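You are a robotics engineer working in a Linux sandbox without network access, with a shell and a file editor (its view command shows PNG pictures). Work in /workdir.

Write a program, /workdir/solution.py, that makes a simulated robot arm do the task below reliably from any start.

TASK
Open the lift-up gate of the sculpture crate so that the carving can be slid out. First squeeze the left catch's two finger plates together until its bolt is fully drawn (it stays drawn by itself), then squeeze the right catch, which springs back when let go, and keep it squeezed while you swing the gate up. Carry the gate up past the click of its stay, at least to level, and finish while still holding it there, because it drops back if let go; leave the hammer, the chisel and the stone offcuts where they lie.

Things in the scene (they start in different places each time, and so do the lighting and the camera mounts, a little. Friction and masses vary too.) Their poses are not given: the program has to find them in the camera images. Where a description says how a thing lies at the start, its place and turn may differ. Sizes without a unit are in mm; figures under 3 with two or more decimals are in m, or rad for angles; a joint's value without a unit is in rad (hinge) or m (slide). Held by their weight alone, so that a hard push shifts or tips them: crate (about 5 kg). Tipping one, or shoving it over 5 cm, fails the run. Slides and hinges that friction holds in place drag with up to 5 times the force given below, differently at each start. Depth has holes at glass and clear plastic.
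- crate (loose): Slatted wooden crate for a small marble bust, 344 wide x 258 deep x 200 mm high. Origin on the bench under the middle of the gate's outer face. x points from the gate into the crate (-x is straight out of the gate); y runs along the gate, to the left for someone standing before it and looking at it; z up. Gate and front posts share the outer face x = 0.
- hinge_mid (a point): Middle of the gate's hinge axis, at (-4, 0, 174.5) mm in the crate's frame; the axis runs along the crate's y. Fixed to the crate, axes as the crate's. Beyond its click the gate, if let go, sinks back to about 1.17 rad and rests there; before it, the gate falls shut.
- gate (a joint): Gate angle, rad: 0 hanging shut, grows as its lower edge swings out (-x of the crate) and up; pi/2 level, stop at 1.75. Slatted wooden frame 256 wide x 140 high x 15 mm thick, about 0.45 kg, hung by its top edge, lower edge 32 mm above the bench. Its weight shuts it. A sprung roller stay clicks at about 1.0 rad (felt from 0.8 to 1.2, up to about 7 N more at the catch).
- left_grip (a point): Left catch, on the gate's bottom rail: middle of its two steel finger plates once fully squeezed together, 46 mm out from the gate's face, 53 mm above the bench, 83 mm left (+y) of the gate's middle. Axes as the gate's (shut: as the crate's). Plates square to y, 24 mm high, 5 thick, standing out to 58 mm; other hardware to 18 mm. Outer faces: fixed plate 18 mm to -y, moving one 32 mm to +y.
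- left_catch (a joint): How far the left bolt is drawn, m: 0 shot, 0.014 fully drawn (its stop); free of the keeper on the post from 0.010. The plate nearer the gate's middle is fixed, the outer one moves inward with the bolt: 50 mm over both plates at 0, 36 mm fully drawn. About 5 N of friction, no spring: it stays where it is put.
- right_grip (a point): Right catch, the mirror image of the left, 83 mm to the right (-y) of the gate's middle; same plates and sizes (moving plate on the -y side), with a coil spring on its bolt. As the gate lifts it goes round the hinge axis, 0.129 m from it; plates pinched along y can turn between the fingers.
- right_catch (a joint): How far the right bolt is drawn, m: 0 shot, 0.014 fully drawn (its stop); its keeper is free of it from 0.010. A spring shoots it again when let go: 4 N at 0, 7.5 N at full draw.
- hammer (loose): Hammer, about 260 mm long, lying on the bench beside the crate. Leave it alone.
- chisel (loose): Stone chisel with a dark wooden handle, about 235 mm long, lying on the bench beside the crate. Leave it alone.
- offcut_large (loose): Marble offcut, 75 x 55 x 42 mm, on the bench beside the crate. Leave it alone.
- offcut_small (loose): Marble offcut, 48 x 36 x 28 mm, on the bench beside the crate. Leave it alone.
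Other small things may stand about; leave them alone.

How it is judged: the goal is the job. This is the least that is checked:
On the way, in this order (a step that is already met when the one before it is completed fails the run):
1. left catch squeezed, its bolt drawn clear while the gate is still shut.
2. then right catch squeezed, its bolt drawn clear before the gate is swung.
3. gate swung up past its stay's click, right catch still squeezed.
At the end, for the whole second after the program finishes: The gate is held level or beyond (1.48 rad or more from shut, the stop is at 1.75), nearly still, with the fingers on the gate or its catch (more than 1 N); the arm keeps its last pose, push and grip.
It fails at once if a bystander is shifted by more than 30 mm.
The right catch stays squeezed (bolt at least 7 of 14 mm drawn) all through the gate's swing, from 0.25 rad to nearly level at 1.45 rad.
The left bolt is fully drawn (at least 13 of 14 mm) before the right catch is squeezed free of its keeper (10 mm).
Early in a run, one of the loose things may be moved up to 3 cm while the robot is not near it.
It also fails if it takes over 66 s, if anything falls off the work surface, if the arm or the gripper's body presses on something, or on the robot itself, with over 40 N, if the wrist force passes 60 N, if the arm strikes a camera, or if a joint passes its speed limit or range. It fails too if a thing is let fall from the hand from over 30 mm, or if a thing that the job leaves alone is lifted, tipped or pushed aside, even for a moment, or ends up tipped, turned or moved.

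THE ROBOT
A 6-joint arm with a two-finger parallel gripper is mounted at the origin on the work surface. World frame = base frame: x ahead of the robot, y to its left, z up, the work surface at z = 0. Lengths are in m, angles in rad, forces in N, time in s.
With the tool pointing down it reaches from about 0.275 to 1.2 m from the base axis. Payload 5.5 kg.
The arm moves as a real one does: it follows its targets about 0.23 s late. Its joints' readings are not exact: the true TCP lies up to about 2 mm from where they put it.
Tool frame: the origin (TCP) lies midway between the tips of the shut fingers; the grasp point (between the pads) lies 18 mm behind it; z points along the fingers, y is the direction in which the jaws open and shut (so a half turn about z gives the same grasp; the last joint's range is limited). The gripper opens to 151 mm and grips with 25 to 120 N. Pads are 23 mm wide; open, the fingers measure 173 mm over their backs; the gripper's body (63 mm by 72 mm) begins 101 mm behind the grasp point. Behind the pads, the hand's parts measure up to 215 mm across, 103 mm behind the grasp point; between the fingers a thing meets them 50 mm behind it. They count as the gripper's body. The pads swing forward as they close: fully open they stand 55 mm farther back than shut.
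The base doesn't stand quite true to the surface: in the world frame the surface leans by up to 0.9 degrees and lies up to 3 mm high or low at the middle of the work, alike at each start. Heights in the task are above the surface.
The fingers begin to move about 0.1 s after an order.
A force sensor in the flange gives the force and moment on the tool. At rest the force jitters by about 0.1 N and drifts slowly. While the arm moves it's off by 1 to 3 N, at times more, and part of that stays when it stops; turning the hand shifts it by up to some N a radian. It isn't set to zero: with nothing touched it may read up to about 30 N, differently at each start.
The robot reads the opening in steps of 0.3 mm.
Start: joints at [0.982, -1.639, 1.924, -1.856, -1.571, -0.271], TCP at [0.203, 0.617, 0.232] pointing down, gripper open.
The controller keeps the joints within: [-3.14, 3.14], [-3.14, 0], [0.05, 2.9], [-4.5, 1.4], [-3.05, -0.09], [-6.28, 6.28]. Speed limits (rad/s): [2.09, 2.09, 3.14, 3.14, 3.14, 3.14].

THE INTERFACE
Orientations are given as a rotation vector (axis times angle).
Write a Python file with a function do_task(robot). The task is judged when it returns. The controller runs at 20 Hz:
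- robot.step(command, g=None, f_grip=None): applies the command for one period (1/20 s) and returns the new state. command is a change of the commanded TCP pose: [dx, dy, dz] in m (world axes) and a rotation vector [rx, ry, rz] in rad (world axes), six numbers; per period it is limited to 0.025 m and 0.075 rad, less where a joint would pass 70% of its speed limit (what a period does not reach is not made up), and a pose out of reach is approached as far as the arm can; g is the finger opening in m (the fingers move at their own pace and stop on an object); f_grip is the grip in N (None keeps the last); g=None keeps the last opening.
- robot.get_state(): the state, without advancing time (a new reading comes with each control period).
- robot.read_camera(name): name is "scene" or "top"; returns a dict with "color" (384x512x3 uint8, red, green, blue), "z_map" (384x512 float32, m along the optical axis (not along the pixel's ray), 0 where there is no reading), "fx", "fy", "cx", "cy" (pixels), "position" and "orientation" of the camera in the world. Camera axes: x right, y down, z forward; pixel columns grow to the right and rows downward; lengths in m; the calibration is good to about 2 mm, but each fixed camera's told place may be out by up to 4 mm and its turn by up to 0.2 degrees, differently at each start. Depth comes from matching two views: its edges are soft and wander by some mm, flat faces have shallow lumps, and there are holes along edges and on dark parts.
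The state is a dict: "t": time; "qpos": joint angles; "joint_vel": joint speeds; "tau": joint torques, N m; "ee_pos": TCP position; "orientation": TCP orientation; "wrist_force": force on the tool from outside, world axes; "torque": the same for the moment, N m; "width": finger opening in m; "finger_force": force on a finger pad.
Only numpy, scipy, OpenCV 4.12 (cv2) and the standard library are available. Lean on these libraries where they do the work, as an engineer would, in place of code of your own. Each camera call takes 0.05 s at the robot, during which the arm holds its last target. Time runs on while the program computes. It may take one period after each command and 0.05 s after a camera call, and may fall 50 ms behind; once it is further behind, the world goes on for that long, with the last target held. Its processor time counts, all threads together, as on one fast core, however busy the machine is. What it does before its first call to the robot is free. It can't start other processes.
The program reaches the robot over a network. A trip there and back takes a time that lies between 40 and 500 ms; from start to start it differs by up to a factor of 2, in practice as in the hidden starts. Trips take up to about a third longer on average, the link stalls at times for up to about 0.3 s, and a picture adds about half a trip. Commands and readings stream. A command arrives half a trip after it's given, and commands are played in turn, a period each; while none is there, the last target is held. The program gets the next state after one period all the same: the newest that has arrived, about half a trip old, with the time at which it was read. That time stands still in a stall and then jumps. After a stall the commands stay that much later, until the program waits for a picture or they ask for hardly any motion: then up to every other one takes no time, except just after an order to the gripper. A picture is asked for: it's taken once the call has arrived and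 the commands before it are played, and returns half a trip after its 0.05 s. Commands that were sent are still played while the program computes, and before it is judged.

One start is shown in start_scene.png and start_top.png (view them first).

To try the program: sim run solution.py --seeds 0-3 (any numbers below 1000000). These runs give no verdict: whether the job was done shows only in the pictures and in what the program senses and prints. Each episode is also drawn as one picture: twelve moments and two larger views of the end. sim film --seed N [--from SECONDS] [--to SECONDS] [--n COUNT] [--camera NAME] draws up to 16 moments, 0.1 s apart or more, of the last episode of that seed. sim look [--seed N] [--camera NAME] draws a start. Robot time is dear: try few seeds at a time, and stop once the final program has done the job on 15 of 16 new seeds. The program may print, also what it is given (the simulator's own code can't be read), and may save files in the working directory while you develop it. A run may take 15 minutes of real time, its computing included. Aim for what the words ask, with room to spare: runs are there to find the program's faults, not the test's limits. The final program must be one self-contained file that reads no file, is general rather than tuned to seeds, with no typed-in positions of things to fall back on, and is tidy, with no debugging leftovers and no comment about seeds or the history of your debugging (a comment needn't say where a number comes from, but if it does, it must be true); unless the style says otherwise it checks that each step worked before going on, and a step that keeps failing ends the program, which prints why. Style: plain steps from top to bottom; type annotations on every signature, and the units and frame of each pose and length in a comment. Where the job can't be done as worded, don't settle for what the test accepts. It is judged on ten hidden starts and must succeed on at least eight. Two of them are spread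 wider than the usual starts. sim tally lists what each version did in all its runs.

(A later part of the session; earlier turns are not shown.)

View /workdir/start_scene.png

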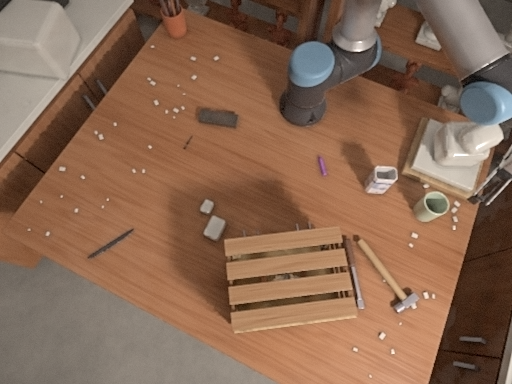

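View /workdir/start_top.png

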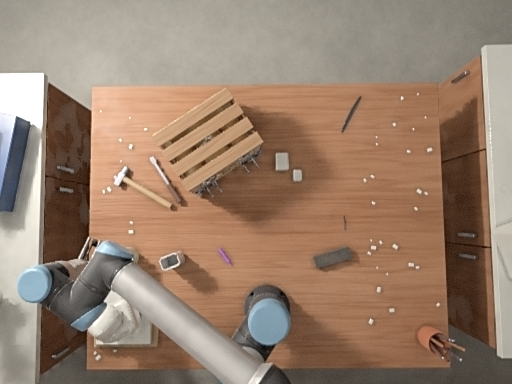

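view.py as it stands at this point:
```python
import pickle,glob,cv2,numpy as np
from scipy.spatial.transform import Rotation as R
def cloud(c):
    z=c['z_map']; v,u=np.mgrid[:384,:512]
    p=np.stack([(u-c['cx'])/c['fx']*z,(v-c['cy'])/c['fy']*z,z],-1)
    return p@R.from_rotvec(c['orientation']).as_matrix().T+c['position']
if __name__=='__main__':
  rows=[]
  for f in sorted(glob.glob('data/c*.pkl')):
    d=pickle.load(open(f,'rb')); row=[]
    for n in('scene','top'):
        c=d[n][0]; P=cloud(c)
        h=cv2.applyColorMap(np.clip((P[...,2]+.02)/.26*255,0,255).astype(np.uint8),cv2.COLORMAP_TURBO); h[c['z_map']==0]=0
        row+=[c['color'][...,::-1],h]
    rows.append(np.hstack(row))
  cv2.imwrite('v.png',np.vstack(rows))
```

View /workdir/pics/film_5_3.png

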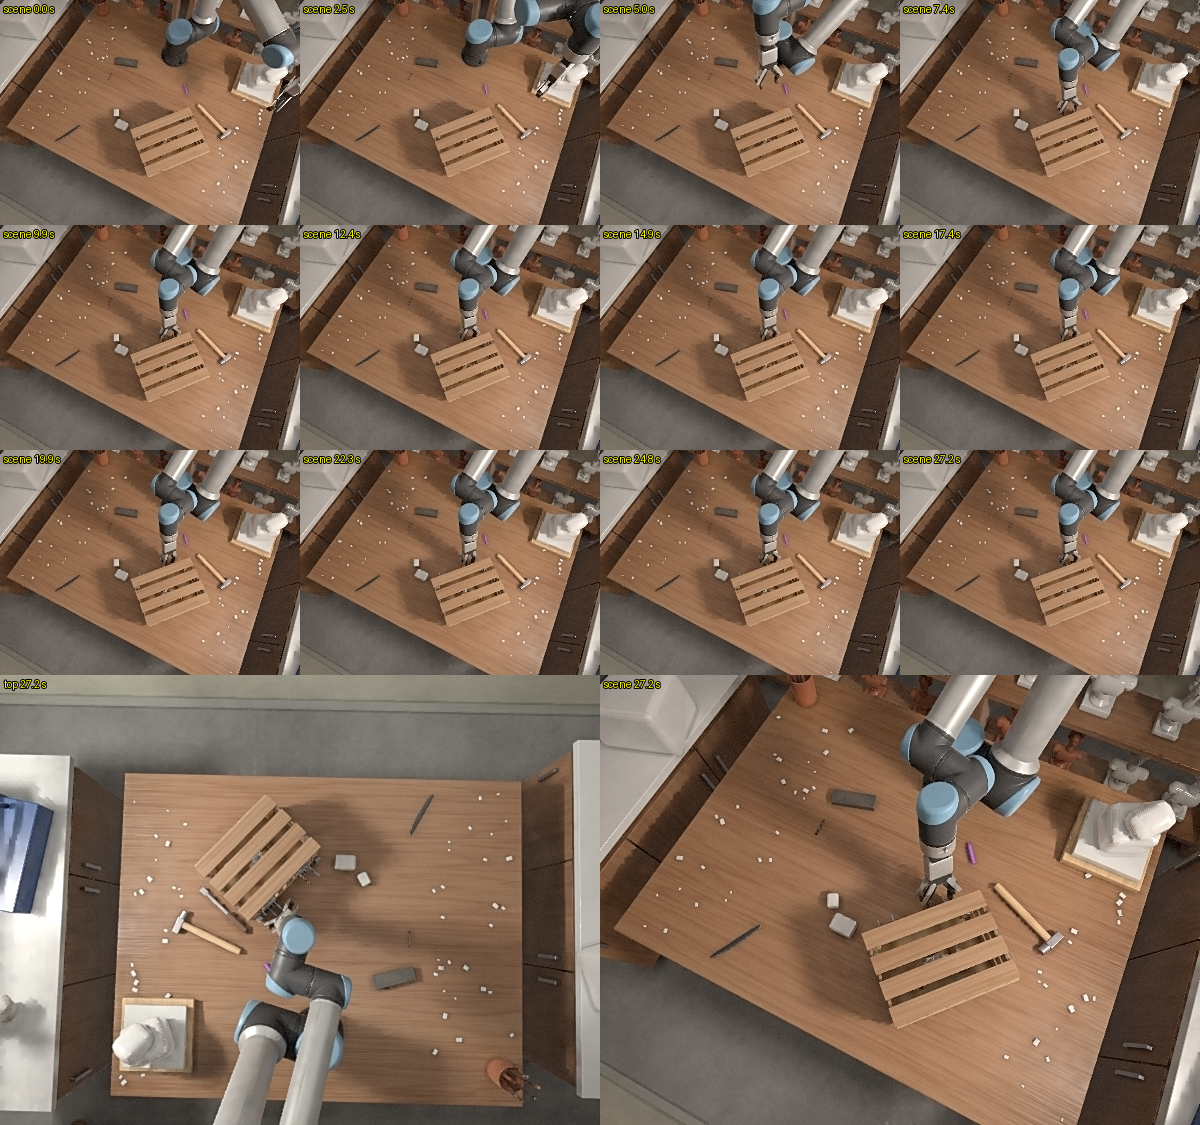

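```bash
cd /workdir; cat > solution.py <<'E'
"""Open the lift-up gate of the sculpture crate and hold it level.

Units are m, rad, N and s throughout.
World frame: the robot's base, z up.
Crate frame: origin on the bench under the middle of the gate's outer face, x into the
crate, y to the left along the gate, z up.
Tool frame: origin at the TCP, z along the fingers, y along the jaws' travel.
The pad point is the middle between the finger pads; it moves along tool z as they close.
"""
from __future__ import annotations

from dataclasses import dataclass
from typing import Any

import cv2
import numpy as np
from scipy.optimize import least_squares
from scipy.spatial.transform import Rotation

Array = np.ndarray
PERIOD = 0.05  # s

# The crate.
LID_SIZE = np.array([0.258, 0.344])  # m, along crate x and y
LID_HEIGHT = 0.200  # m above the bench
HINGE = np.array([-0.004, 0.0, 0.1745])  # m, crate frame
GRIP = np.array([-0.046, 0.083, 0.053])  # m, crate frame: middle of the squeezed left catch
PLATES_SHOT = 0.050  # m over both plates of a catch, bolt shot
PLATES_DRAWN = 0.036  # m over both plates of a catch, bolt drawn
LEFT, RIGHT = 1.0, -1.0  # sign of a catch's crate y

# The gripper.
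PAD_SETBACK = 0.018  # m from the TCP back to the pad point along tool z, fingers shut
FINGER_LINK = 0.0793  # m: radius of an arc that sets the pads 55 mm back at full opening

# The plan.
TRAVEL_HEIGHT = 0.33  # m, world z of the TCP while crossing the bench
LOOKOUT = np.array([-0.120, 0.090, 0.150])  # m, crate frame: TCP during the second look
HAND_TILT = 0.26  # rad from upright about crate y, wrist leaning away from the crate
CLEARANCE = 0.050  # m back along tool z, which lifts the fingertips clear of the plates
STRADDLE = {LEFT: 0.072, RIGHT: 0.066}  # m, opening while coming down over the plates
GRIP_FORCE = {LEFT: 60.0, RIGHT: 40.0}  # N
GATE_GOAL = 1.62  # rad: a little above level, well short of the stop
HAND_SHARE = 0.5  # share of the gate's turn that the hand follows; the plates pivot the rest
YIELD_RATE = 6e-5  # m/s per N at which the hand gives way to a force
FORCE_LIMIT = 35.0  # N at the wrist
TRIES = 3


class StepFailed(Exception):
    """A step did not work; the message says why."""


@dataclass
class Crate:
    """The crate's pose."""

    origin: Array  # m, world frame
    turn: Rotation  # crate frame to world frame

    def to_world(self, point: Array) -> Array:
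        """World position (m) of a point given in the crate frame (m)."""
        return self.origin + self.turn.apply(point)

    def to_crate(self, point: Array) -> Array:
        """Crate-frame position (m) of a point given in the world frame (m)."""
        return self.turn.inv().apply(point - self.origin)

    def across(self) -> Array:
        """Unit vector of crate y in the world frame."""
        return self.turn.apply([0.0, 1.0, 0.0])

    def hand_turn(self, tilt: float) -> Rotation:
        """Tool-to-world turn with the jaws along crate y, `tilt` rad from pointing down."""
        return self.turn * Rotation.from_euler("xy", [np.pi, -tilt])


class Arm:
    """The robot, driven by absolute TCP targets."""

    def __init__(self, robot: Any) -> None:
        self.robot = robot
        self.state = robot.get_state()
        self.position = np.array(self.state["ee_pos"])  # m, world frame: commanded TCP
        self.turn = Rotation.from_rotvec(self.state["orientation"])  # commanded, tool to world
        self.force_zero = np.array(self.state["wrist_force"])  # N, world axes
        self.fresh = True  # whether the last period brought a new reading

    def command(self, position: Array, turn: Rotation, opening: float | None = None,
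                grip: float | None = None) -> None:
        """Aim for a TCP pose (m, world frame), opening (m) and grip (N) for one period."""
        change = np.r_[position - self.position, (turn * self.turn.inv()).as_rotvec()]
        state = self.robot.step(change, opening, grip)
        self.fresh = state["t"] > self.state["t"]
        self.state, self.position, self.turn = state, position, turn

    def hold(self, seconds: float, opening: float | None = None) -> None:
        """Keep the target pose, setting the opening (m) if one is given."""
        for _ in range(round(seconds / PERIOD)):
            self.command(self.position, self.turn, opening)
            opening = None

    def move(self, position: Array, turn: Rotation, speed: float) -> None:
        """Go straight to a TCP pose (m, world frame) at a mean speed of at most `speed` m/s."""
        start, start_turn = self.position, self.turn
        spin = (turn * start_turn.inv()).as_rotvec()  # rad, world axes
        seconds = max(np.linalg.norm(position - start) / speed, np.linalg.norm(spin) / 0.4, 0.4)
        for share in eased(seconds):
            self.command(start + share * (position - start),
                         Rotation.from_rotvec(share * spin) * start_turn)
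            if np.linalg.norm(self.force()) > FORCE_LIMIT:
                raise StepFailed("the hand ran into something")

    def settle(self) -> None:
        """Wait until the free hand has reached its target, then zero the force reading."""
        for _ in range(round(3.0 / PERIOD)):
            self.hold(PERIOD)
            if np.linalg.norm(self.state["ee_pos"] - self.position) < 0.0003:
                break
        else:
            raise StepFailed("the arm did not reach its target")
        readings = []
        for _ in range(6):
            self.hold(PERIOD)
            readings.append(self.state["wrist_force"])
        self.force_zero = np.mean(readings, axis=0)

    def force(self) -> Array:
        """Outside force on the tool (N, world axes)."""
        return self.state["wrist_force"] - self.force_zero

    def give(self) -> Array:
        """How far (m, world axes) to give way to the outside force in this period."""
        return self.force() * YIELD_RATE * PERIOD * self.fresh


def eased(seconds: float) -> Array:
    """Progress from 0 to 1 for each period of a motion that starts and ends gently."""
    count = int(np.ceil(seconds / PERIOD))
    return 0.5 - 0.5 * np.cos(np.pi * np.arange(1, count + 1) / count)


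def tcp_to_pad(turn: Rotation, opening: float) -> Array:
    """Vector (m, world axes) from the TCP to the pad point at an opening (m)."""
    swing = FINGER_LINK - np.sqrt(FINGER_LINK**2 - (opening / 2) ** 2)
    return turn.apply([0.0, 0.0, -PAD_SETBACK - swing])


def pixel_rays(picture: dict[str, Any]) -> Array:
    """Each pixel's ray in world axes, scaled to 1 m along the optical axis."""
    row, column = np.indices(picture["z_map"].shape)
    rays = np.dstack([(column - picture["cx"]) / picture["fx"],
                      (row - picture["cy"]) / picture["fy"], np.ones(row.shape)])
    return rays @ Rotation.from_rotvec(picture["orientation"]).as_matrix().T


def fit_bench(points: Array) -> Array:
    """Plane z = a x + b y + c of the bench, as (a, b, c), from world points (m)."""
    near = (np.abs(points[:, 2]) < 0.025) & (np.hypot(points[:, 0], points[:, 1]) < 0.9)
    points = points[near]
    for _ in range(4):
        basis = np.c_[points[:, :2], np.ones(len(points))]
        plane = np.linalg.lstsq(basis, points[:, 2], rcond=None)[0]
        error = points[:, 2] - basis @ plane
        points = points[np.abs(error) < 2.5 * error.std()]
    return plane


def fit_lid(outline: Array) -> Array | None:
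    """World x, y (m) and yaw (rad) of the lid from its outline (world x, y in m), if it is one."""
    middle, sides, degrees = cv2.minAreaRect(outline.astype(np.float32))
    if np.abs(np.sort(sides) - LID_SIZE).max() > 0.03:
        return None
    yaw = np.radians(degrees if sides[0] < sides[1] else degrees - 90.0)
    if np.dot([np.cos(yaw), np.sin(yaw)], middle) < 0.0:
        yaw += np.pi  # the gate is the long side that faces the robot

    def off_edge(guess: Array) -> Array:
        """Distances (m) from the edge of a lid at (x, y, yaw), grown by a margin (m)."""
        cos, sin = np.cos(guess[2]), np.sin(guess[2])
        local = (outline - guess[:2]) @ np.array([[cos, -sin], [sin, cos]])
        return (np.abs(local) - LID_SIZE / 2).max(axis=1) - guess[3]

    start = [*middle, np.arctan2(np.sin(yaw), np.cos(yaw)), 0.0]
    return least_squares(off_edge, start, loss="soft_l1", f_scale=0.002).x[:3]


def sight_crate(robot: Any, camera: str) -> Array:
    """One camera's view: the lid's middle x, y, z (m, world), its yaw (rad), the bench's slopes."""
    for _ in range(TRIES):
        picture = robot.read_camera(camera)
        eye, rays, depth = picture["position"], pixel_rays(picture), picture["z_map"]
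        points = eye + rays * depth[..., None]  # m, world frame
        plane = fit_bench(points[depth > 0][::7])
        normal = np.array([-plane[0], -plane[1], 1.0])
        level = plane[2] + LID_HEIGHT  # m: points on the lid have point . normal = level
        mask = ((depth > 0) & (np.abs(points @ normal - level) < 0.025)).astype(np.uint8)
        bridge = cv2.getStructuringElement(cv2.MORPH_ELLIPSE, (13, 13))  # joins the slats
        mask = cv2.morphologyEx(mask, cv2.MORPH_CLOSE, bridge)
        for contour in cv2.findContours(mask, cv2.RETR_EXTERNAL, cv2.CHAIN_APPROX_NONE)[0]:
            edge = rays[contour[:, 0, 1], contour[:, 0, 0]]
            outline = eye + edge * ((level - eye @ normal) / (edge @ normal))[:, None]
            lid = fit_lid(outline[:, :2])
            if lid is not None:
                return np.r_[lid[:2], level + lid[:2] @ plane[:2], lid[2], plane[:2]]
    raise StepFailed(f"the {camera} camera does not show the crate's lid")


def crate_from(sighting: Array) -> Crate:
    """The crate's pose from a sighting as returned by sight_crate."""
    yaw, slopes = sighting[3], sighting[4:]
    turn = Rotation.align_vectors([[*-slopes, 1.0], [np.cos(yaw), np.sin(yaw), 0.0]],
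                                  [[0.0, 0.0, 1.0], [1.0, 0.0, 0.0]], weights=[np.inf, 1.0])[0]
    return Crate(sighting[:3] - turn.apply([LID_SIZE[0] / 2, 0.0, LID_HEIGHT]), turn)


def survey(robot: Any) -> tuple[Crate, Array]:
    """The crate as both cameras see it, and the correction this gives to a scene sighting."""
    for _ in range(TRIES):
        before, top, after = (sight_crate(robot, name) for name in ("scene", "top", "scene"))
        if np.linalg.norm(after[:2] - before[:2]) < 0.003:
            scene = (before + after) / 2
            correction = 0.4 * (top - scene)  # the top camera is farther off and counts less
            return crate_from(scene + correction), correction
    raise StepFailed("the crate does not stand still")


def look_from_close_by(arm: Arm, crate: Crate, correction: Array) -> Crate:
    """Bring the hand before the gate and find the crate again, since it may have been moved."""
    lookout = crate.to_world(LOOKOUT)  # m, world frame
    upright = crate.hand_turn(0.0)
    arm.hold(PERIOD, STRADDLE[LEFT])
    arm.move(np.r_[arm.position[:2], TRAVEL_HEIGHT], arm.turn, 0.15)
    arm.move(np.r_[lookout[:2], TRAVEL_HEIGHT], upright, 0.22)
    arm.move(lookout, upright, 0.15)
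    arm.settle()
    sightings = [sight_crate(arm.robot, "scene") for _ in range(2)]
    return crate_from(np.mean(sightings, axis=0) + correction)


def shot_middle(crate: Crate, side: float) -> Array:
    """Middle (m, world frame) of a catch's plates while its bolt is shot."""
    return crate.to_world((GRIP + [0.0, (PLATES_SHOT - PLATES_DRAWN) / 2, 0.0]) * [1.0, side, 1.0])


def straddle(arm: Arm, crate: Crate, side: float) -> None:
    """Lower the open fingers on both sides of a catch's plates."""
    turn = crate.hand_turn(HAND_TILT)
    target = shot_middle(crate, side) - tcp_to_pad(turn, STRADDLE[side])  # m, world frame
    arm.hold(PERIOD, STRADDLE[side])
    arm.move(target - turn.apply([0.0, 0.0, CLEARANCE]), turn, 0.10)
    arm.move(target, turn, 0.035)
    arm.settle()


def feel_for_plates(arm: Arm, crate: Crate, side: float) -> Array:
    """Close slowly until a pad touches; return the middle of the plates (m, world frame)."""
    pad = arm.position + tcp_to_pad(arm.turn, STRADDLE[side])  # m, world frame
    for opening in np.arange(STRADDLE[side], PLATES_DRAWN - 0.006, -0.005 * PERIOD):
        arm.command(pad - tcp_to_pad(arm.turn, opening), arm.turn, opening, GRIP_FORCE[side])
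        if arm.state["finger_force"] > 0.6:
            slack = max(arm.state["width"] - PLATES_SHOT, 0.0) / 2  # m beside the other pad
            return pad + crate.across() * slack * np.sign(arm.force() @ crate.across())
    raise StepFailed("there are no plates between the fingers")


def squeeze(arm: Arm, crate: Crate, side: float, middle: Array) -> None:
    """Draw a bolt, given its plates' middle (m, world frame), without pushing the crate.

    The hand follows the middle of the plates as it shifts towards the fixed one, backs off
    as the pads swing forward, and gives way to whatever force is left.
    """
    start = min(arm.state["width"], PLATES_SHOT + 0.002)  # m
    arm.move(middle - tcp_to_pad(arm.turn, arm.state["width"]), arm.turn, 0.01)
    arm.hold(0.2)
    openings = np.arange(start, PLATES_DRAWN - 0.008, -0.007 * PERIOD)  # m
    for index in range(len(openings) + round(3.0 / PERIOD)):
        span = max(openings[min(index + 2, len(openings) - 1)], PLATES_DRAWN)  # m; the arm lags
        middle = middle + arm.give()
        pad = middle - crate.across() * side * max(PLATES_SHOT - span, 0.0) / 2
        arm.command(pad - tcp_to_pad(arm.turn, span), arm.turn,
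                    openings[index] if index < len(openings) else None)
        load = np.linalg.norm(arm.force())  # N
        if load > FORCE_LIMIT:
            raise StepFailed("squeezing pushes the crate too hard")
        if index > len(openings) + 6 and load < 2.0:
            break
    if not bolt_held(arm, side):
        raise StepFailed(f"the fingers stopped at {arm.state['width'] * 1000:.1f} mm")


def bolt_held(arm: Arm, side: float) -> bool:
    """Whether the fingers press a catch's plates fully together (the pads give a little)."""
    return (PLATES_DRAWN - 0.005 < arm.state["width"] < PLATES_DRAWN
            and arm.state["finger_force"] > GRIP_FORCE[side] / 2)


def let_go(arm: Arm) -> None:
    """Open the fingers and lift them clear of the plates."""
    arm.hold(0.5, STRADDLE[RIGHT])
    arm.move(arm.position - arm.turn.apply([0.0, 0.0, CLEARANCE]), arm.turn, 0.06)


def draw_bolt(arm: Arm, crate: Crate, side: float) -> Crate:
    """Squeeze a catch and keep hold of it; return the crate's pose corrected by the touch."""
    name = "left" if side == LEFT else "right"
    for _ in range(TRIES):
        try:
            straddle(arm, crate, side)
            squeeze(arm, crate, side, feel_for_plates(arm, crate, side))
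        except StepFailed as failure:
            print(f"{name} catch: {failure}")
            arm.position = np.array(arm.position)
            let_go(arm)
            continue
        pad = crate.to_crate(arm.position + tcp_to_pad(arm.turn, PLATES_DRAWN))  # m, crate frame
        return Crate(crate.to_world(np.array([0.0, pad[1] - side * GRIP[1], 0.0])), crate.turn)
    raise StepFailed(f"the {name} bolt could not be drawn")


def swing_gate(arm: Arm, crate: Crate) -> None:
    """Carry the squeezed right catch round the hinge, giving way to forces across its path."""
    spoke = crate.to_crate(arm.position + tcp_to_pad(arm.turn, PLATES_DRAWN)) - HINGE  # m, gate
    for angle in GATE_GOAL * eased(14.0):
        gate = Rotation.from_euler("y", angle)  # gate frame to crate frame
        along = np.cross([0.0, 1.0, 0.0], spoke)
        along /= np.linalg.norm(along)
        give = (crate.turn * gate).inv().apply(arm.give())  # m, gate frame
        spoke = spoke + give - along * (give @ along)
        turn = crate.hand_turn(HAND_TILT - HAND_SHARE * angle)
        pad = crate.to_world(HINGE + gate.apply(spoke))  # m, world frame
        arm.command(pad - tcp_to_pad(turn, PLATES_DRAWN), turn)
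        if np.linalg.norm(arm.force()) > FORCE_LIMIT:
            raise StepFailed(f"the gate resists too much at {angle:.2f} rad")
        if not bolt_held(arm, RIGHT):
            raise StepFailed(f"the right catch slipped at {angle:.2f} rad")
    arm.hold(1.0)


def do_task(robot: Any) -> None:
    """Draw both bolts, swing the gate up and keep holding it."""
    arm = Arm(robot)
    try:
        crate, correction = survey(robot)
        crate = look_from_close_by(arm, crate, correction)
        crate = draw_bolt(arm, crate, LEFT)
        let_go(arm)
        crate = draw_bolt(arm, crate, RIGHT)
        swing_gate(arm, crate)
    except StepFailed as failure:
        print(f"Stopped: {failure}.")
E
cat > devtail.py <<'E'

import pickle as _pk, os as _os, sys as _sys
_real=do_task
class _Spy:
    def __init__(s,r): s.r=r; s.log=[]; s.pics=[]; s.crates=[]
    def get_state(s): return s.r.get_state()
    def read_camera(s,n):
        p=s.r.read_camera(n); s.pics.append((n,len(s.log),p)); return p
    def step(s,c,g=None,f=None):
        st=s.r.step(c,g,f); fr=_sys._getframe(1); arm=fr.f_locals['self']; pos=fr.f_locals['position']
        while fr.f_code.co_name in('command','hold','move','settle'): fr=fr.f_back
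        cr=fr.f_locals.get('crate')
        s.log.append((fr.f_code.co_name,pos,g,st,arm.force_zero,None if cr is None else (cr.origin,cr.turn.as_rotvec()))); return st
def do_task(robot):
    s=_Spy(robot)
    try: _real(s)
    finally:
        for n in('scene','top'): s.read_camera(n)
        k='%d_%d'%tuple(s.pics[0][2]['position'][:2]*1e4)
        print('log',k)
        _pk.dump((s.log,s.pics),open(f'/workdir/data/r_{k}.pkl','wb'))
E
cat > pl.py <<'E'
import pickle,sys,numpy as np
from scipy.spatial.transform import Rotation as R
log,pics=pickle.load(open(f'data/r_{sys.argv[1]}.pkl','rb'));n=int(sys.argv[2]) if len(sys.argv)>2 else 6
np.set_printoptions(suppress=True,precision=1,linewidth=200,floatmode='fixed')
o,rc=[l[5] for l in log if l[0]=='straddle'][0];Rc=R.from_rotvec(rc).inv()
for i,(tag,p,g,s,F0,_) in enumerate(log):
    if i%(n if tag in('squeeze',) else 2*n)==0:
        F=Rc.apply(s['wrist_force']-F0);e=Rc.apply(s['ee_pos']-o);x=''
        if 'swing' in tag:
            pad=e+(Rc*R.from_rotvec(s['orientation'])).apply([0,0,-.02])-[-.004,0,.1745]
            r=np.hypot(pad[0],pad[2]);u=pad*[1,0,1]/r;t=np.cross([0,1,0],u)
            x='th %.2f r %.1f Fr %.1f Ft %.1f'%(np.arctan2(-pad[0],-pad[2])-np.arctan2(42,121.5),r*1e3,F@u,F@t)
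        print(i,tag[:8],'%.2f'%s['t'],Rc.apply(p-o)*1e3,e*1e3,g and round(g*1e3,1),round(s['width']*1e3,1),F,round(s['finger_force'],1),x)
E
cat solution.py devtail.py > dev.py; sim run dev.py --seeds 3 | tee out.txt; python3 pl.py $(grep -oP 'log \K\S+' out.txt)
```

```text
seed 3: ran (47.13 s)
  peaks (forces smoothed over 0.04 s; joint_speed as a share of its limit): {'wrist_N': 16.63, 'joint_speed': 0.4}
  printed:
    log 8064_2122
seed 3 drawn, picture: /workdir/pics/film_6_3.png
1 run
0 look_fro 0.42 [152.7 572.5 240.4] [152.7 572.5 240.4] 72.0 150.8 [ 0.0  0.3 -0.1] 0.0 
12 look_fro 1.02 [152.6 571.6 333.6] [153.0 572.1 284.2] None 73.1 [ 0.2  0.5 -1.8] 0.0 
24 look_fro 1.61 [127.5 527.1 338.0] [146.9 561.2 337.6] None 72.1 [-0.7  0.9  0.4] 0.0 
36 look_fro 2.22 [ 45.3 381.6 336.5] [ 89.2 456.9 337.8] None 72.1 [ 0.4  0.7 -0.1] 0.0 
48 look_fro 2.82 [-52.1 209.0 334.7] [ -5.7 286.8 336.1] None 72.1 [ 0.2 -0.2 -0.8] 0.0 
60 look_fro 3.42 [-113.9   99.6  333.6] [-89.5 140.4 334.1] None 72.1 [-0.6 -0.3 -0.5] 0.0 
72 look_fro 4.02 [-120.3   88.5  300.2] [-119.6   89.2  329.6] None 72.1 [ 0.1 -1.2  0.2] 0.0 
84 look_fro 4.62 [-120.2   89.7  174.9] [-119.8   88.5  232.5] None 72.1 [-0.1 -0.5 -0.9] 0.0 
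96 look_fro 5.22 [-120.1   89.9  150.0] [-120.2   90.0  152.6] None 72.1 [-0.6 -0.3 -1.2] 0.0 
108 straddle 6.08 [-120.1   89.9  150.0] [-120.1   89.9  150.0] 72.0 72.1 [-0.1  0.1 -0.2] 0.0 
120 straddle 6.67 [-78.5  90.0 104.5] [-104.0   89.9  132.4] None 72.1 [-0.2  0.7  0.6] 0.0 
132 straddle 7.28 [-51.7  90.0  74.3] [-56.8  90.0  80.4] None 72.1 [-0.6  0.6 -0.7] 0.0 
144 straddle 7.88 [-45.2  90.0  50.1] [-49.3  89.9  65.5] None 72.1 [-0.6 -0.1  0.9] 0.0 
156 straddle 8.47 [-39.3  90.0  27.8] [-41.9  90.0  37.6] None 72.1 [-0.4  0.3  0.3] 0.0 
168 straddle 9.07 [-39.2  90.0  27.3] [-39.2  90.0  27.4] None 72.1 [0.1 0.5 0.1] 0.0 
180 feel_for 9.68 [-39.2  90.0  27.6] [-39.2  90.0  27.3] 70.5 71.2 [-0.3 -0.2 -0.1] 0.0 
192 feel_for 10.28 [-39.4  90.0  28.3] [-39.3  90.0  28.0] 67.5 68.2 [-0.1 -0.3 -0.1] 0.0 
204 feel_for 10.88 [-39.6  90.0  29.0] [-39.5  90.0  28.7] 64.5 65.3 [-0.3 -0.1 -0.2] 0.0 
216 feel_for 11.47 [-39.8  90.0  29.6] [-39.7  90.0  29.3] 61.5 62.4 [-0.1  0.3 -0.6] 0.0 
228 feel_for 12.07 [-39.9  90.0  30.2] [-39.8  90.0  29.9] 58.5 59.5 [-0.3 -0.1 -0.7] 0.0 
240 feel_for 12.68 [-40.1  90.0  30.8] [-40.0  90.0  30.4] 55.5 56.5 [-0.2 -0.1 -1.0] 0.0 
252 squeeze 13.28 [-40.2  91.2  31.0] [-40.2  90.5  30.8] None 53.6 [-2.3  6.8  3.7] 3.3 
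258 squeeze 13.57 [-40.1  92.3  30.9] [-40.1  91.0  31.0] None 53.6 [ 0.1  0.2 -0.8] 0.0 
264 squeeze 13.88 [-40.3  92.3  31.7] [-40.1  92.2  30.9] 50.9 53.6 [-0.2 -0.2 -0.6] 0.0 
270 squeeze 14.18 [-40.4  91.4  32.0] [-40.3  92.3  31.5] 48.8 50.4 [-0.0  1.9  0.1] 1.0 
276 squeeze 14.47 [-40.5  90.4  32.3] [-40.4  91.8  31.8] 46.7 48.4 [-0.2  1.5 -0.3] 10.8 
282 squeeze 14.78 [-40.6  89.4  32.6] [-40.5  90.7  32.1] 44.6 46.5 [-0.5  2.0 -1.2] 11.1 
288 squeeze 14.93 [-40.7  88.3  32.9] [-40.6  90.2  32.3] 42.5 45.5 [-0.3  1.8 -0.8] 11.1 
294 squeeze 15.38 [-40.7  87.3  33.2] [-40.7  89.1  32.6] 40.4 43.2 [-0.1  2.8  0.1] 10.5 
300 squeeze 15.68 [-40.8  86.3  33.4] [-40.7  88.1  32.9] 38.3 41.3 [ 0.5  1.6 -0.4] 11.1 
306 squeeze 15.98 [-40.9  85.5  33.6] [-40.8  87.1  33.1] 36.2 39.0 [ 0.1  0.9 -0.2] 11.1 
312 squeeze 16.27 [-40.9  85.5  33.6] [-40.9  86.1  33.4] 34.1 37.0 [-0.2  1.4 -0.2] 11.3 
318 squeeze 16.57 [-40.9  85.5  33.6] [-40.9  85.5  33.6] 32.0 35.1 [-2.2  0.1  1.5] 25.2 
324 squeeze 16.88 [-41.0  85.6  33.7] [-40.9  85.3  33.8] 29.9 34.1 [-8.8  4.0 10.6] 57.6 
330 squeeze 17.18 [-41.1  85.6  33.8] [-40.9  85.3  33.8] None 34.1 [-7.0  3.3  8.9] 59.2 
336 squeeze 17.48 [-41.2  85.7  34.0] [-41.0  85.4  33.9] None 33.8 [-2.0 -0.9  1.8] 60.1 
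348 let_go 18.07 [-41.3  85.6  34.4] [-41.2  85.6  34.0] None 61.4 [-0.6 -0.4  0.6] 0.0 
360 let_go 18.68 [-52.4  85.6  76.0] [-43.2  85.7  41.0] None 66.0 [ 0.4  0.4 -1.1] 0.0 
372 straddle 19.27 [-53.9  69.1  81.8] [-53.2  85.3  79.3] None 66.0 [-0.3  0.0  0.5] 0.0 
384 straddle 19.88 [-53.1 -12.5  79.3] [-53.6  48.9  81.3] None 66.0 [ 0.8  0.0 -0.0] 0.0 
396 straddle 20.48 [-52.4 -81.8  77.1] [-52.7 -37.2  78.8] None 66.0 [-0.2 -0.5 -0.1] 0.0 
408 straddle 21.07 [-50.1 -87.4  68.5] [-52.3 -85.5  76.9] None 66.0 [-0.4  0.1  0.1] 0.0 
420 straddle 21.68 [-42.3 -87.4  39.3] [-47.9 -87.4  60.3] None 66.0 [-0.4  0.1  0.6] 0.0 
432 straddle 22.27 [-39.5 -87.4  28.7] [-40.8 -87.3  33.5] None 66.0 [ 0.1 -0.1 -0.1] 0.0 
444 straddle 22.88 [-39.5 -87.4  28.7] [-39.5 -87.3  28.7] None 66.0 [ 0.1 -0.3  0.2] 0.0 
456 feel_for 23.47 [-39.7 -87.4  29.1] [-39.6 -87.4  28.8] 63.8 64.7 [ 0.3  0.0 -0.3] 0.0 
468 feel_for 24.07 [-39.8 -87.4  29.8] [-39.7 -87.3  29.5] 60.8 61.4 [ 0.3  0.1 -0.2] 0.0 
480 feel_for 24.68 [-40.0 -87.4  30.3] [-39.9 -87.4  30.1] 57.7 58.5 [ 0.4 -0.0 -0.4] 0.0 
492 feel_for 25.27 [-40.1 -87.4  30.9] [-40.1 -87.4  30.6] 54.7 55.6 [ 0.4  0.5 -0.2] 0.0 
504 feel_for 25.88 [-40.3 -87.4  31.4] [-40.2 -87.4  31.2] 51.7 52.6 [0.3 0.2 0.0] 0.0 
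516 squeeze 26.48 [-40.3 -87.4  31.7] [-40.3 -87.4  31.7] None 49.7 [0.1 0.8 0.7] 4.6 
522 squeeze 26.78 [-40.3 -87.5  31.6] [-40.3 -87.4  31.7] None 49.7 [0.6 1.4 0.9] 4.4 
528 squeeze 27.07 [-40.4 -87.0  31.9] [-40.3 -87.4  31.7] 49.7 49.7 [0.2 1.8 1.8] 4.8 
534 squeeze 27.38 [-40.5 -86.0  32.2] [-40.3 -86.9  31.9] 47.6 48.7 [-0.2  0.5  0.9] 4.8 
540 squeeze 27.68 [-40.5 -84.9  32.5] [-40.4 -85.9  32.3] 45.5 46.8 [-0.2  0.7  0.5] 5.4 
546 squeeze 27.98 [-40.6 -83.8  32.8] [-40.5 -84.9  32.6] 43.4 44.5 [-0.6 -0.4  0.4] 5.8 
552 squeeze 28.27 [-40.7 -82.8  33.1] [-40.6 -83.8  32.9] 41.3 42.6 [-0.4 -0.1  0.6] 6.2 
558 squeeze 28.57 [-40.8 -81.7  33.4] [-40.7 -82.8  33.2] 39.2 40.3 [ 0.6 -0.6  0.3] 6.7 
564 squeeze 28.88 [-40.8 -80.7  33.6] [-40.8 -81.7  33.4] 37.1 38.3 [ 0.5 -1.1 -0.7] 6.9 
570 squeeze 29.18 [-40.8 -80.5  33.7] [-40.8 -80.8  33.6] 35.0 36.4 [0.2 0.9 1.3] 8.2 
576 squeeze 29.48 [-40.8 -80.5  33.7] [-40.7 -80.5  33.8] 32.9 34.8 [0.3 3.3 4.5] 33.7 
582 squeeze 29.77 [-40.8 -80.4  33.8] [-40.7 -80.4  33.8] 30.8 34.8 [1.2 2.1 3.3] 39.8 
588 squeeze 30.07 [-40.8 -80.4  33.8] [-40.7 -80.4  33.9] 28.7 34.8 [0.8 1.1 2.2] 39.9 
594 squeeze 30.38 [-40.8 -80.4  33.9] [-40.7 -80.4  33.9] None 34.8 [0.6 0.5 1.1] 40.0 
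600 swing_ga 30.67 [-40.8 -80.4  33.9] [-40.8 -80.4  33.9] None 34.8 [0.4 0.2 1.0] 40.1 th -0.00 r 128.3 Fr -1.1 Ft -0.1
612 swing_ga 31.27 [-42.3 -80.4  34.4] [-41.3 -80.4  34.1] None 34.8 [ 0.5 -0.6 -0.4] 40.2 th 0.00 r 128.3 Fr 0.2 Ft -0.6
624 swing_ga 31.88 [-45.6 -80.4  35.4] [-43.5 -80.4  34.8] None 34.8 [ 3.1 -0.8 -1.9] 40.4 th 0.02 r 128.3 Fr 0.7 Ft -3.5
636 swing_ga 32.48 [-50.7 -80.4  37.2] [-47.6 -80.3  36.2] None 34.5 [ 4.3 -0.3 -1.8] 40.5 th 0.05 r 128.3 Fr 0.1 Ft -4.7
648 swing_ga 33.08 [-57.3 -80.4  40.0] [-53.3 -80.3  38.4] None 34.5 [ 6.5  0.6 -2.0] 40.5 th 0.10 r 128.3 Fr -0.9 Ft -6.7
660 swing_ga 33.67 [-65.3 -80.4  43.9] [-60.6 -80.2  41.6] None 34.5 [ 6.3  0.4 -3.3] 40.6 th 0.16 r 128.3 Fr -0.0 Ft -7.2
672 swing_ga 34.27 [-74.2 -80.4  49.0] [-69.0 -80.2  45.9] None 34.5 [ 6.1  0.2 -3.7] 40.7 th 0.23 r 128.3 Fr -0.1 Ft -7.2
684 swing_ga 34.88 [-83.9 -80.4  55.6] [-78.4 -80.1  51.7] None 34.5 [ 5.8  0.2 -4.2] 40.8 th 0.31 r 128.3 Fr -0.1 Ft -7.2
696 swing_ga 35.48 [-93.7 -80.4  63.7] [-88.2 -80.1  58.8] None 34.5 [ 6.0 -0.4 -4.5] 40.7 th 0.40 r 128.3 Fr -0.7 Ft -7.5
708 swing_ga 36.08 [-103.4  -80.4   73.2] [-98.0 -80.0  67.5] None 34.5 [ 6.0  0.0 -6.2] 40.8 th 0.49 r 128.3 Fr -0.2 Ft -8.6
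720 swing_ga 36.67 [-112.4  -80.4   84.1] [-107.5  -80.0   77.6] None 34.5 [ 5.0 -0.2 -6.5] 41.0 th 0.60 r 128.3 Fr -0.2 Ft -8.2
732 swing_ga 37.27 [-120.5  -80.4   96.2] [-115.8  -79.9   88.5] None 34.5 [ 4.2 -0.4 -7.5] 41.1 th 0.70 r 128.3 Fr 0.2 Ft -8.6
744 swing_ga 37.88 [-127.2  -80.5  109.1] [-122.8  -79.9   99.7] None 34.5 [ 3.2 -0.4 -9.1] 41.0 th 0.80 r 128.4 Fr 1.0 Ft -9.6
756 swing_ga 38.48 [-132.5  -80.5  122.5] [-129.2  -79.5  112.3] None 34.5 [  3.2  -1.4 -15.1] 42.0 th 0.90 r 128.6 Fr 2.0 Ft -15.3
768 swing_ga 39.08 [-136.2  -80.5  135.9] [-134.2  -79.5  125.8] None 34.5 [  1.1   0.7 -10.8] 42.3 th 1.01 r 128.7 Fr 1.4 Ft -10.7
780 swing_ga 39.67 [-138.5  -80.5  148.9] [-137.6  -79.6  139.2] None 34.5 [-1.4  2.7 -8.3] 42.8 th 1.11 r 128.7 Fr 2.4 Ft -8.1
792 swing_ga 40.27 [-139.5  -80.4  161.1] [-139.5  -79.5  151.9] None 34.5 [ -1.7   1.2 -10.1] 42.5 th 1.21 r 128.7 Fr 2.0 Ft -10.0
804 swing_ga 40.87 [-139.5  -80.3  172.2] [-140.2  -79.6  163.7] None 34.5 [ -2.7   1.0 -10.2] 42.1 th 1.30 r 128.7 Fr 2.1 Ft -10.4
816 swing_ga 41.48 [-138.6  -80.3  182.0] [-139.9  -79.6  174.6] None 34.5 [ -4.0   0.3 -10.7] 41.8 th 1.38 r 128.7 Fr 2.5 Ft -11.1
828 swing_ga 42.08 [-137.4  -80.3  190.2] [-138.9  -79.6  183.9] None 34.5 [ -4.6  -0.5 -10.5] 41.8 th 1.45 r 128.8 Fr 2.3 Ft -11.3
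840 swing_ga 42.67 [-136.0  -80.3  196.6] [-137.6  -79.6  191.6] None 34.5 [-4.9  0.7 -9.7] 41.5 th 1.51 r 128.8 Fr 2.1 Ft -10.6
852 swing_ga 43.27 [-134.9  -80.3  201.4] [-136.3  -79.6  197.5] None 34.5 [-4.8  0.2 -8.6] 41.6 th 1.56 r 128.8 Fr 1.9 Ft -9.7
864 swing_ga 43.88 [-134.1  -80.3  204.3] [-135.2  -79.7  201.7] None 34.5 [ -5.3   0.4 -10.1] 41.6 th 1.59 r 128.8 Fr 1.5 Ft -11.3
876 swing_ga 44.48 [-133.8  -80.3  205.3] [-134.5  -79.7  204.0] None 34.5 [-5.1  0.2 -9.8] 41.5 th 1.61 r 128.8 Fr 1.2 Ft -10.9
888 swing_ga 45.07 [-133.8  -80.3  205.3] [-134.3  -79.7  204.6] None 34.5 [ -4.6  -0.1 -10.5] 41.4 th 1.61 r 128.8 Fr 0.5 Ft -11.5
```

View /workdir/pics/film_6_3.png

```bash
cd /workdir; cat > gv.py <<'E'
import pickle,sys,cv2,numpy as np
from scipy.spatial.transform import Rotation as R
import solution as S
from view import cloud
rows=[]
for k in sys.argv[1:]:
    log,pics=pickle.load(open(f'data/r_{k}.pkl','rb'))
    class Rb:
        def __init__(s,p):s.p=p
        def read_camera(s,n):return s.p
    sc=[p for n,i,p in pics if n=='scene' and i<200][-1]
    a=S.sight_crate(Rb(sc),'scene');cr=S.crate_from(a)
    try: print('shift',((S.sight_crate(Rb(pics[-2][2]),'scene')-a)*1e3).round(1))
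    except Exception as e: print(e)
    row=[]
    for n,i,p in pics[-2:]:
        Q=cr.to_crate(cloud(p).reshape(-1,3)); Q=Q[(p['z_map'].ravel()>0)]
        im=np.zeros((400,600,3),np.uint8)
        q=Q[(Q[:,1]>-.03)&(Q[:,1]<.125)&(abs(Q[:,0])<.2)]
        for x,y,z in q: cv2.circle(im,(int(400+x*2000),int(500-z*2000)),1,(255,255,255) if y<.05 else (0,255,255))
        cv2.circle(im,(392,151),4,(0,0,255));cv2.line(im,(0,159),(400,159),(0,0,255))
        c=(cr.to_world([-.03,0,.17])-p['position'])@R.from_rotvec(p['orientation']).as_matrix()
        u,v=c[0]/c[2]*p['fx']+p['cx'],c[1]/c[2]*p['fy']+p['cy']
        row+=[cv2.resize(cv2.getRectSubPix(p['color'][...,::-1].copy(),(160,160),(u,v)),(400,400),interpolation=cv2.INTER_CUBIC),im]
    rows.append(np.hstack(row))
cv2.imwrite('v.png',np.vstack(rows))
E
python3 gv.py 8064_2122
```

View /workdir/v.png

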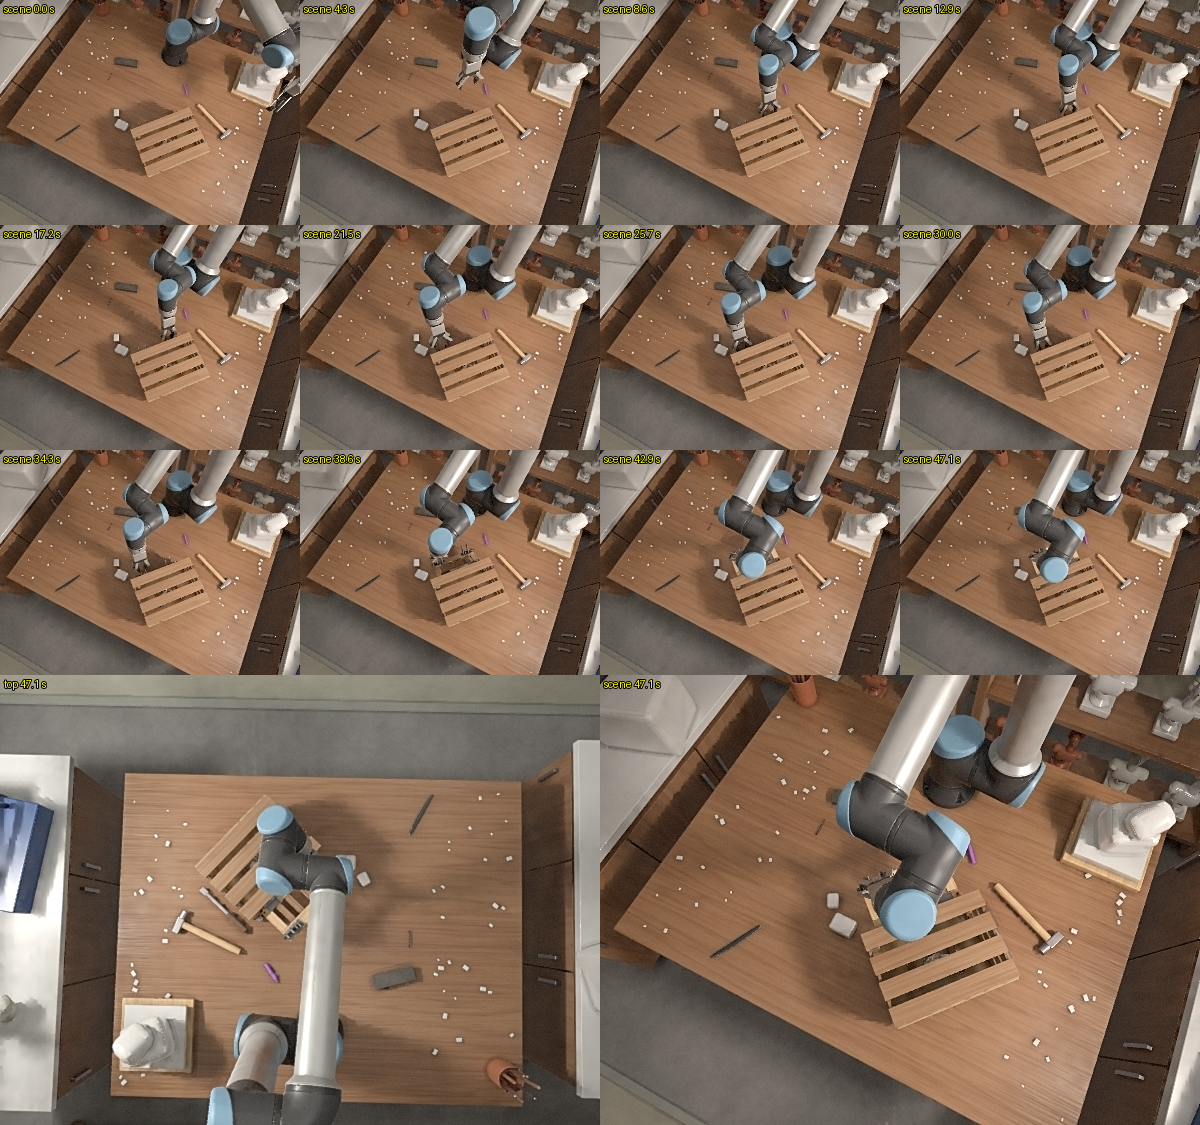

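```text
the scene camera does not show the crate's lid
```

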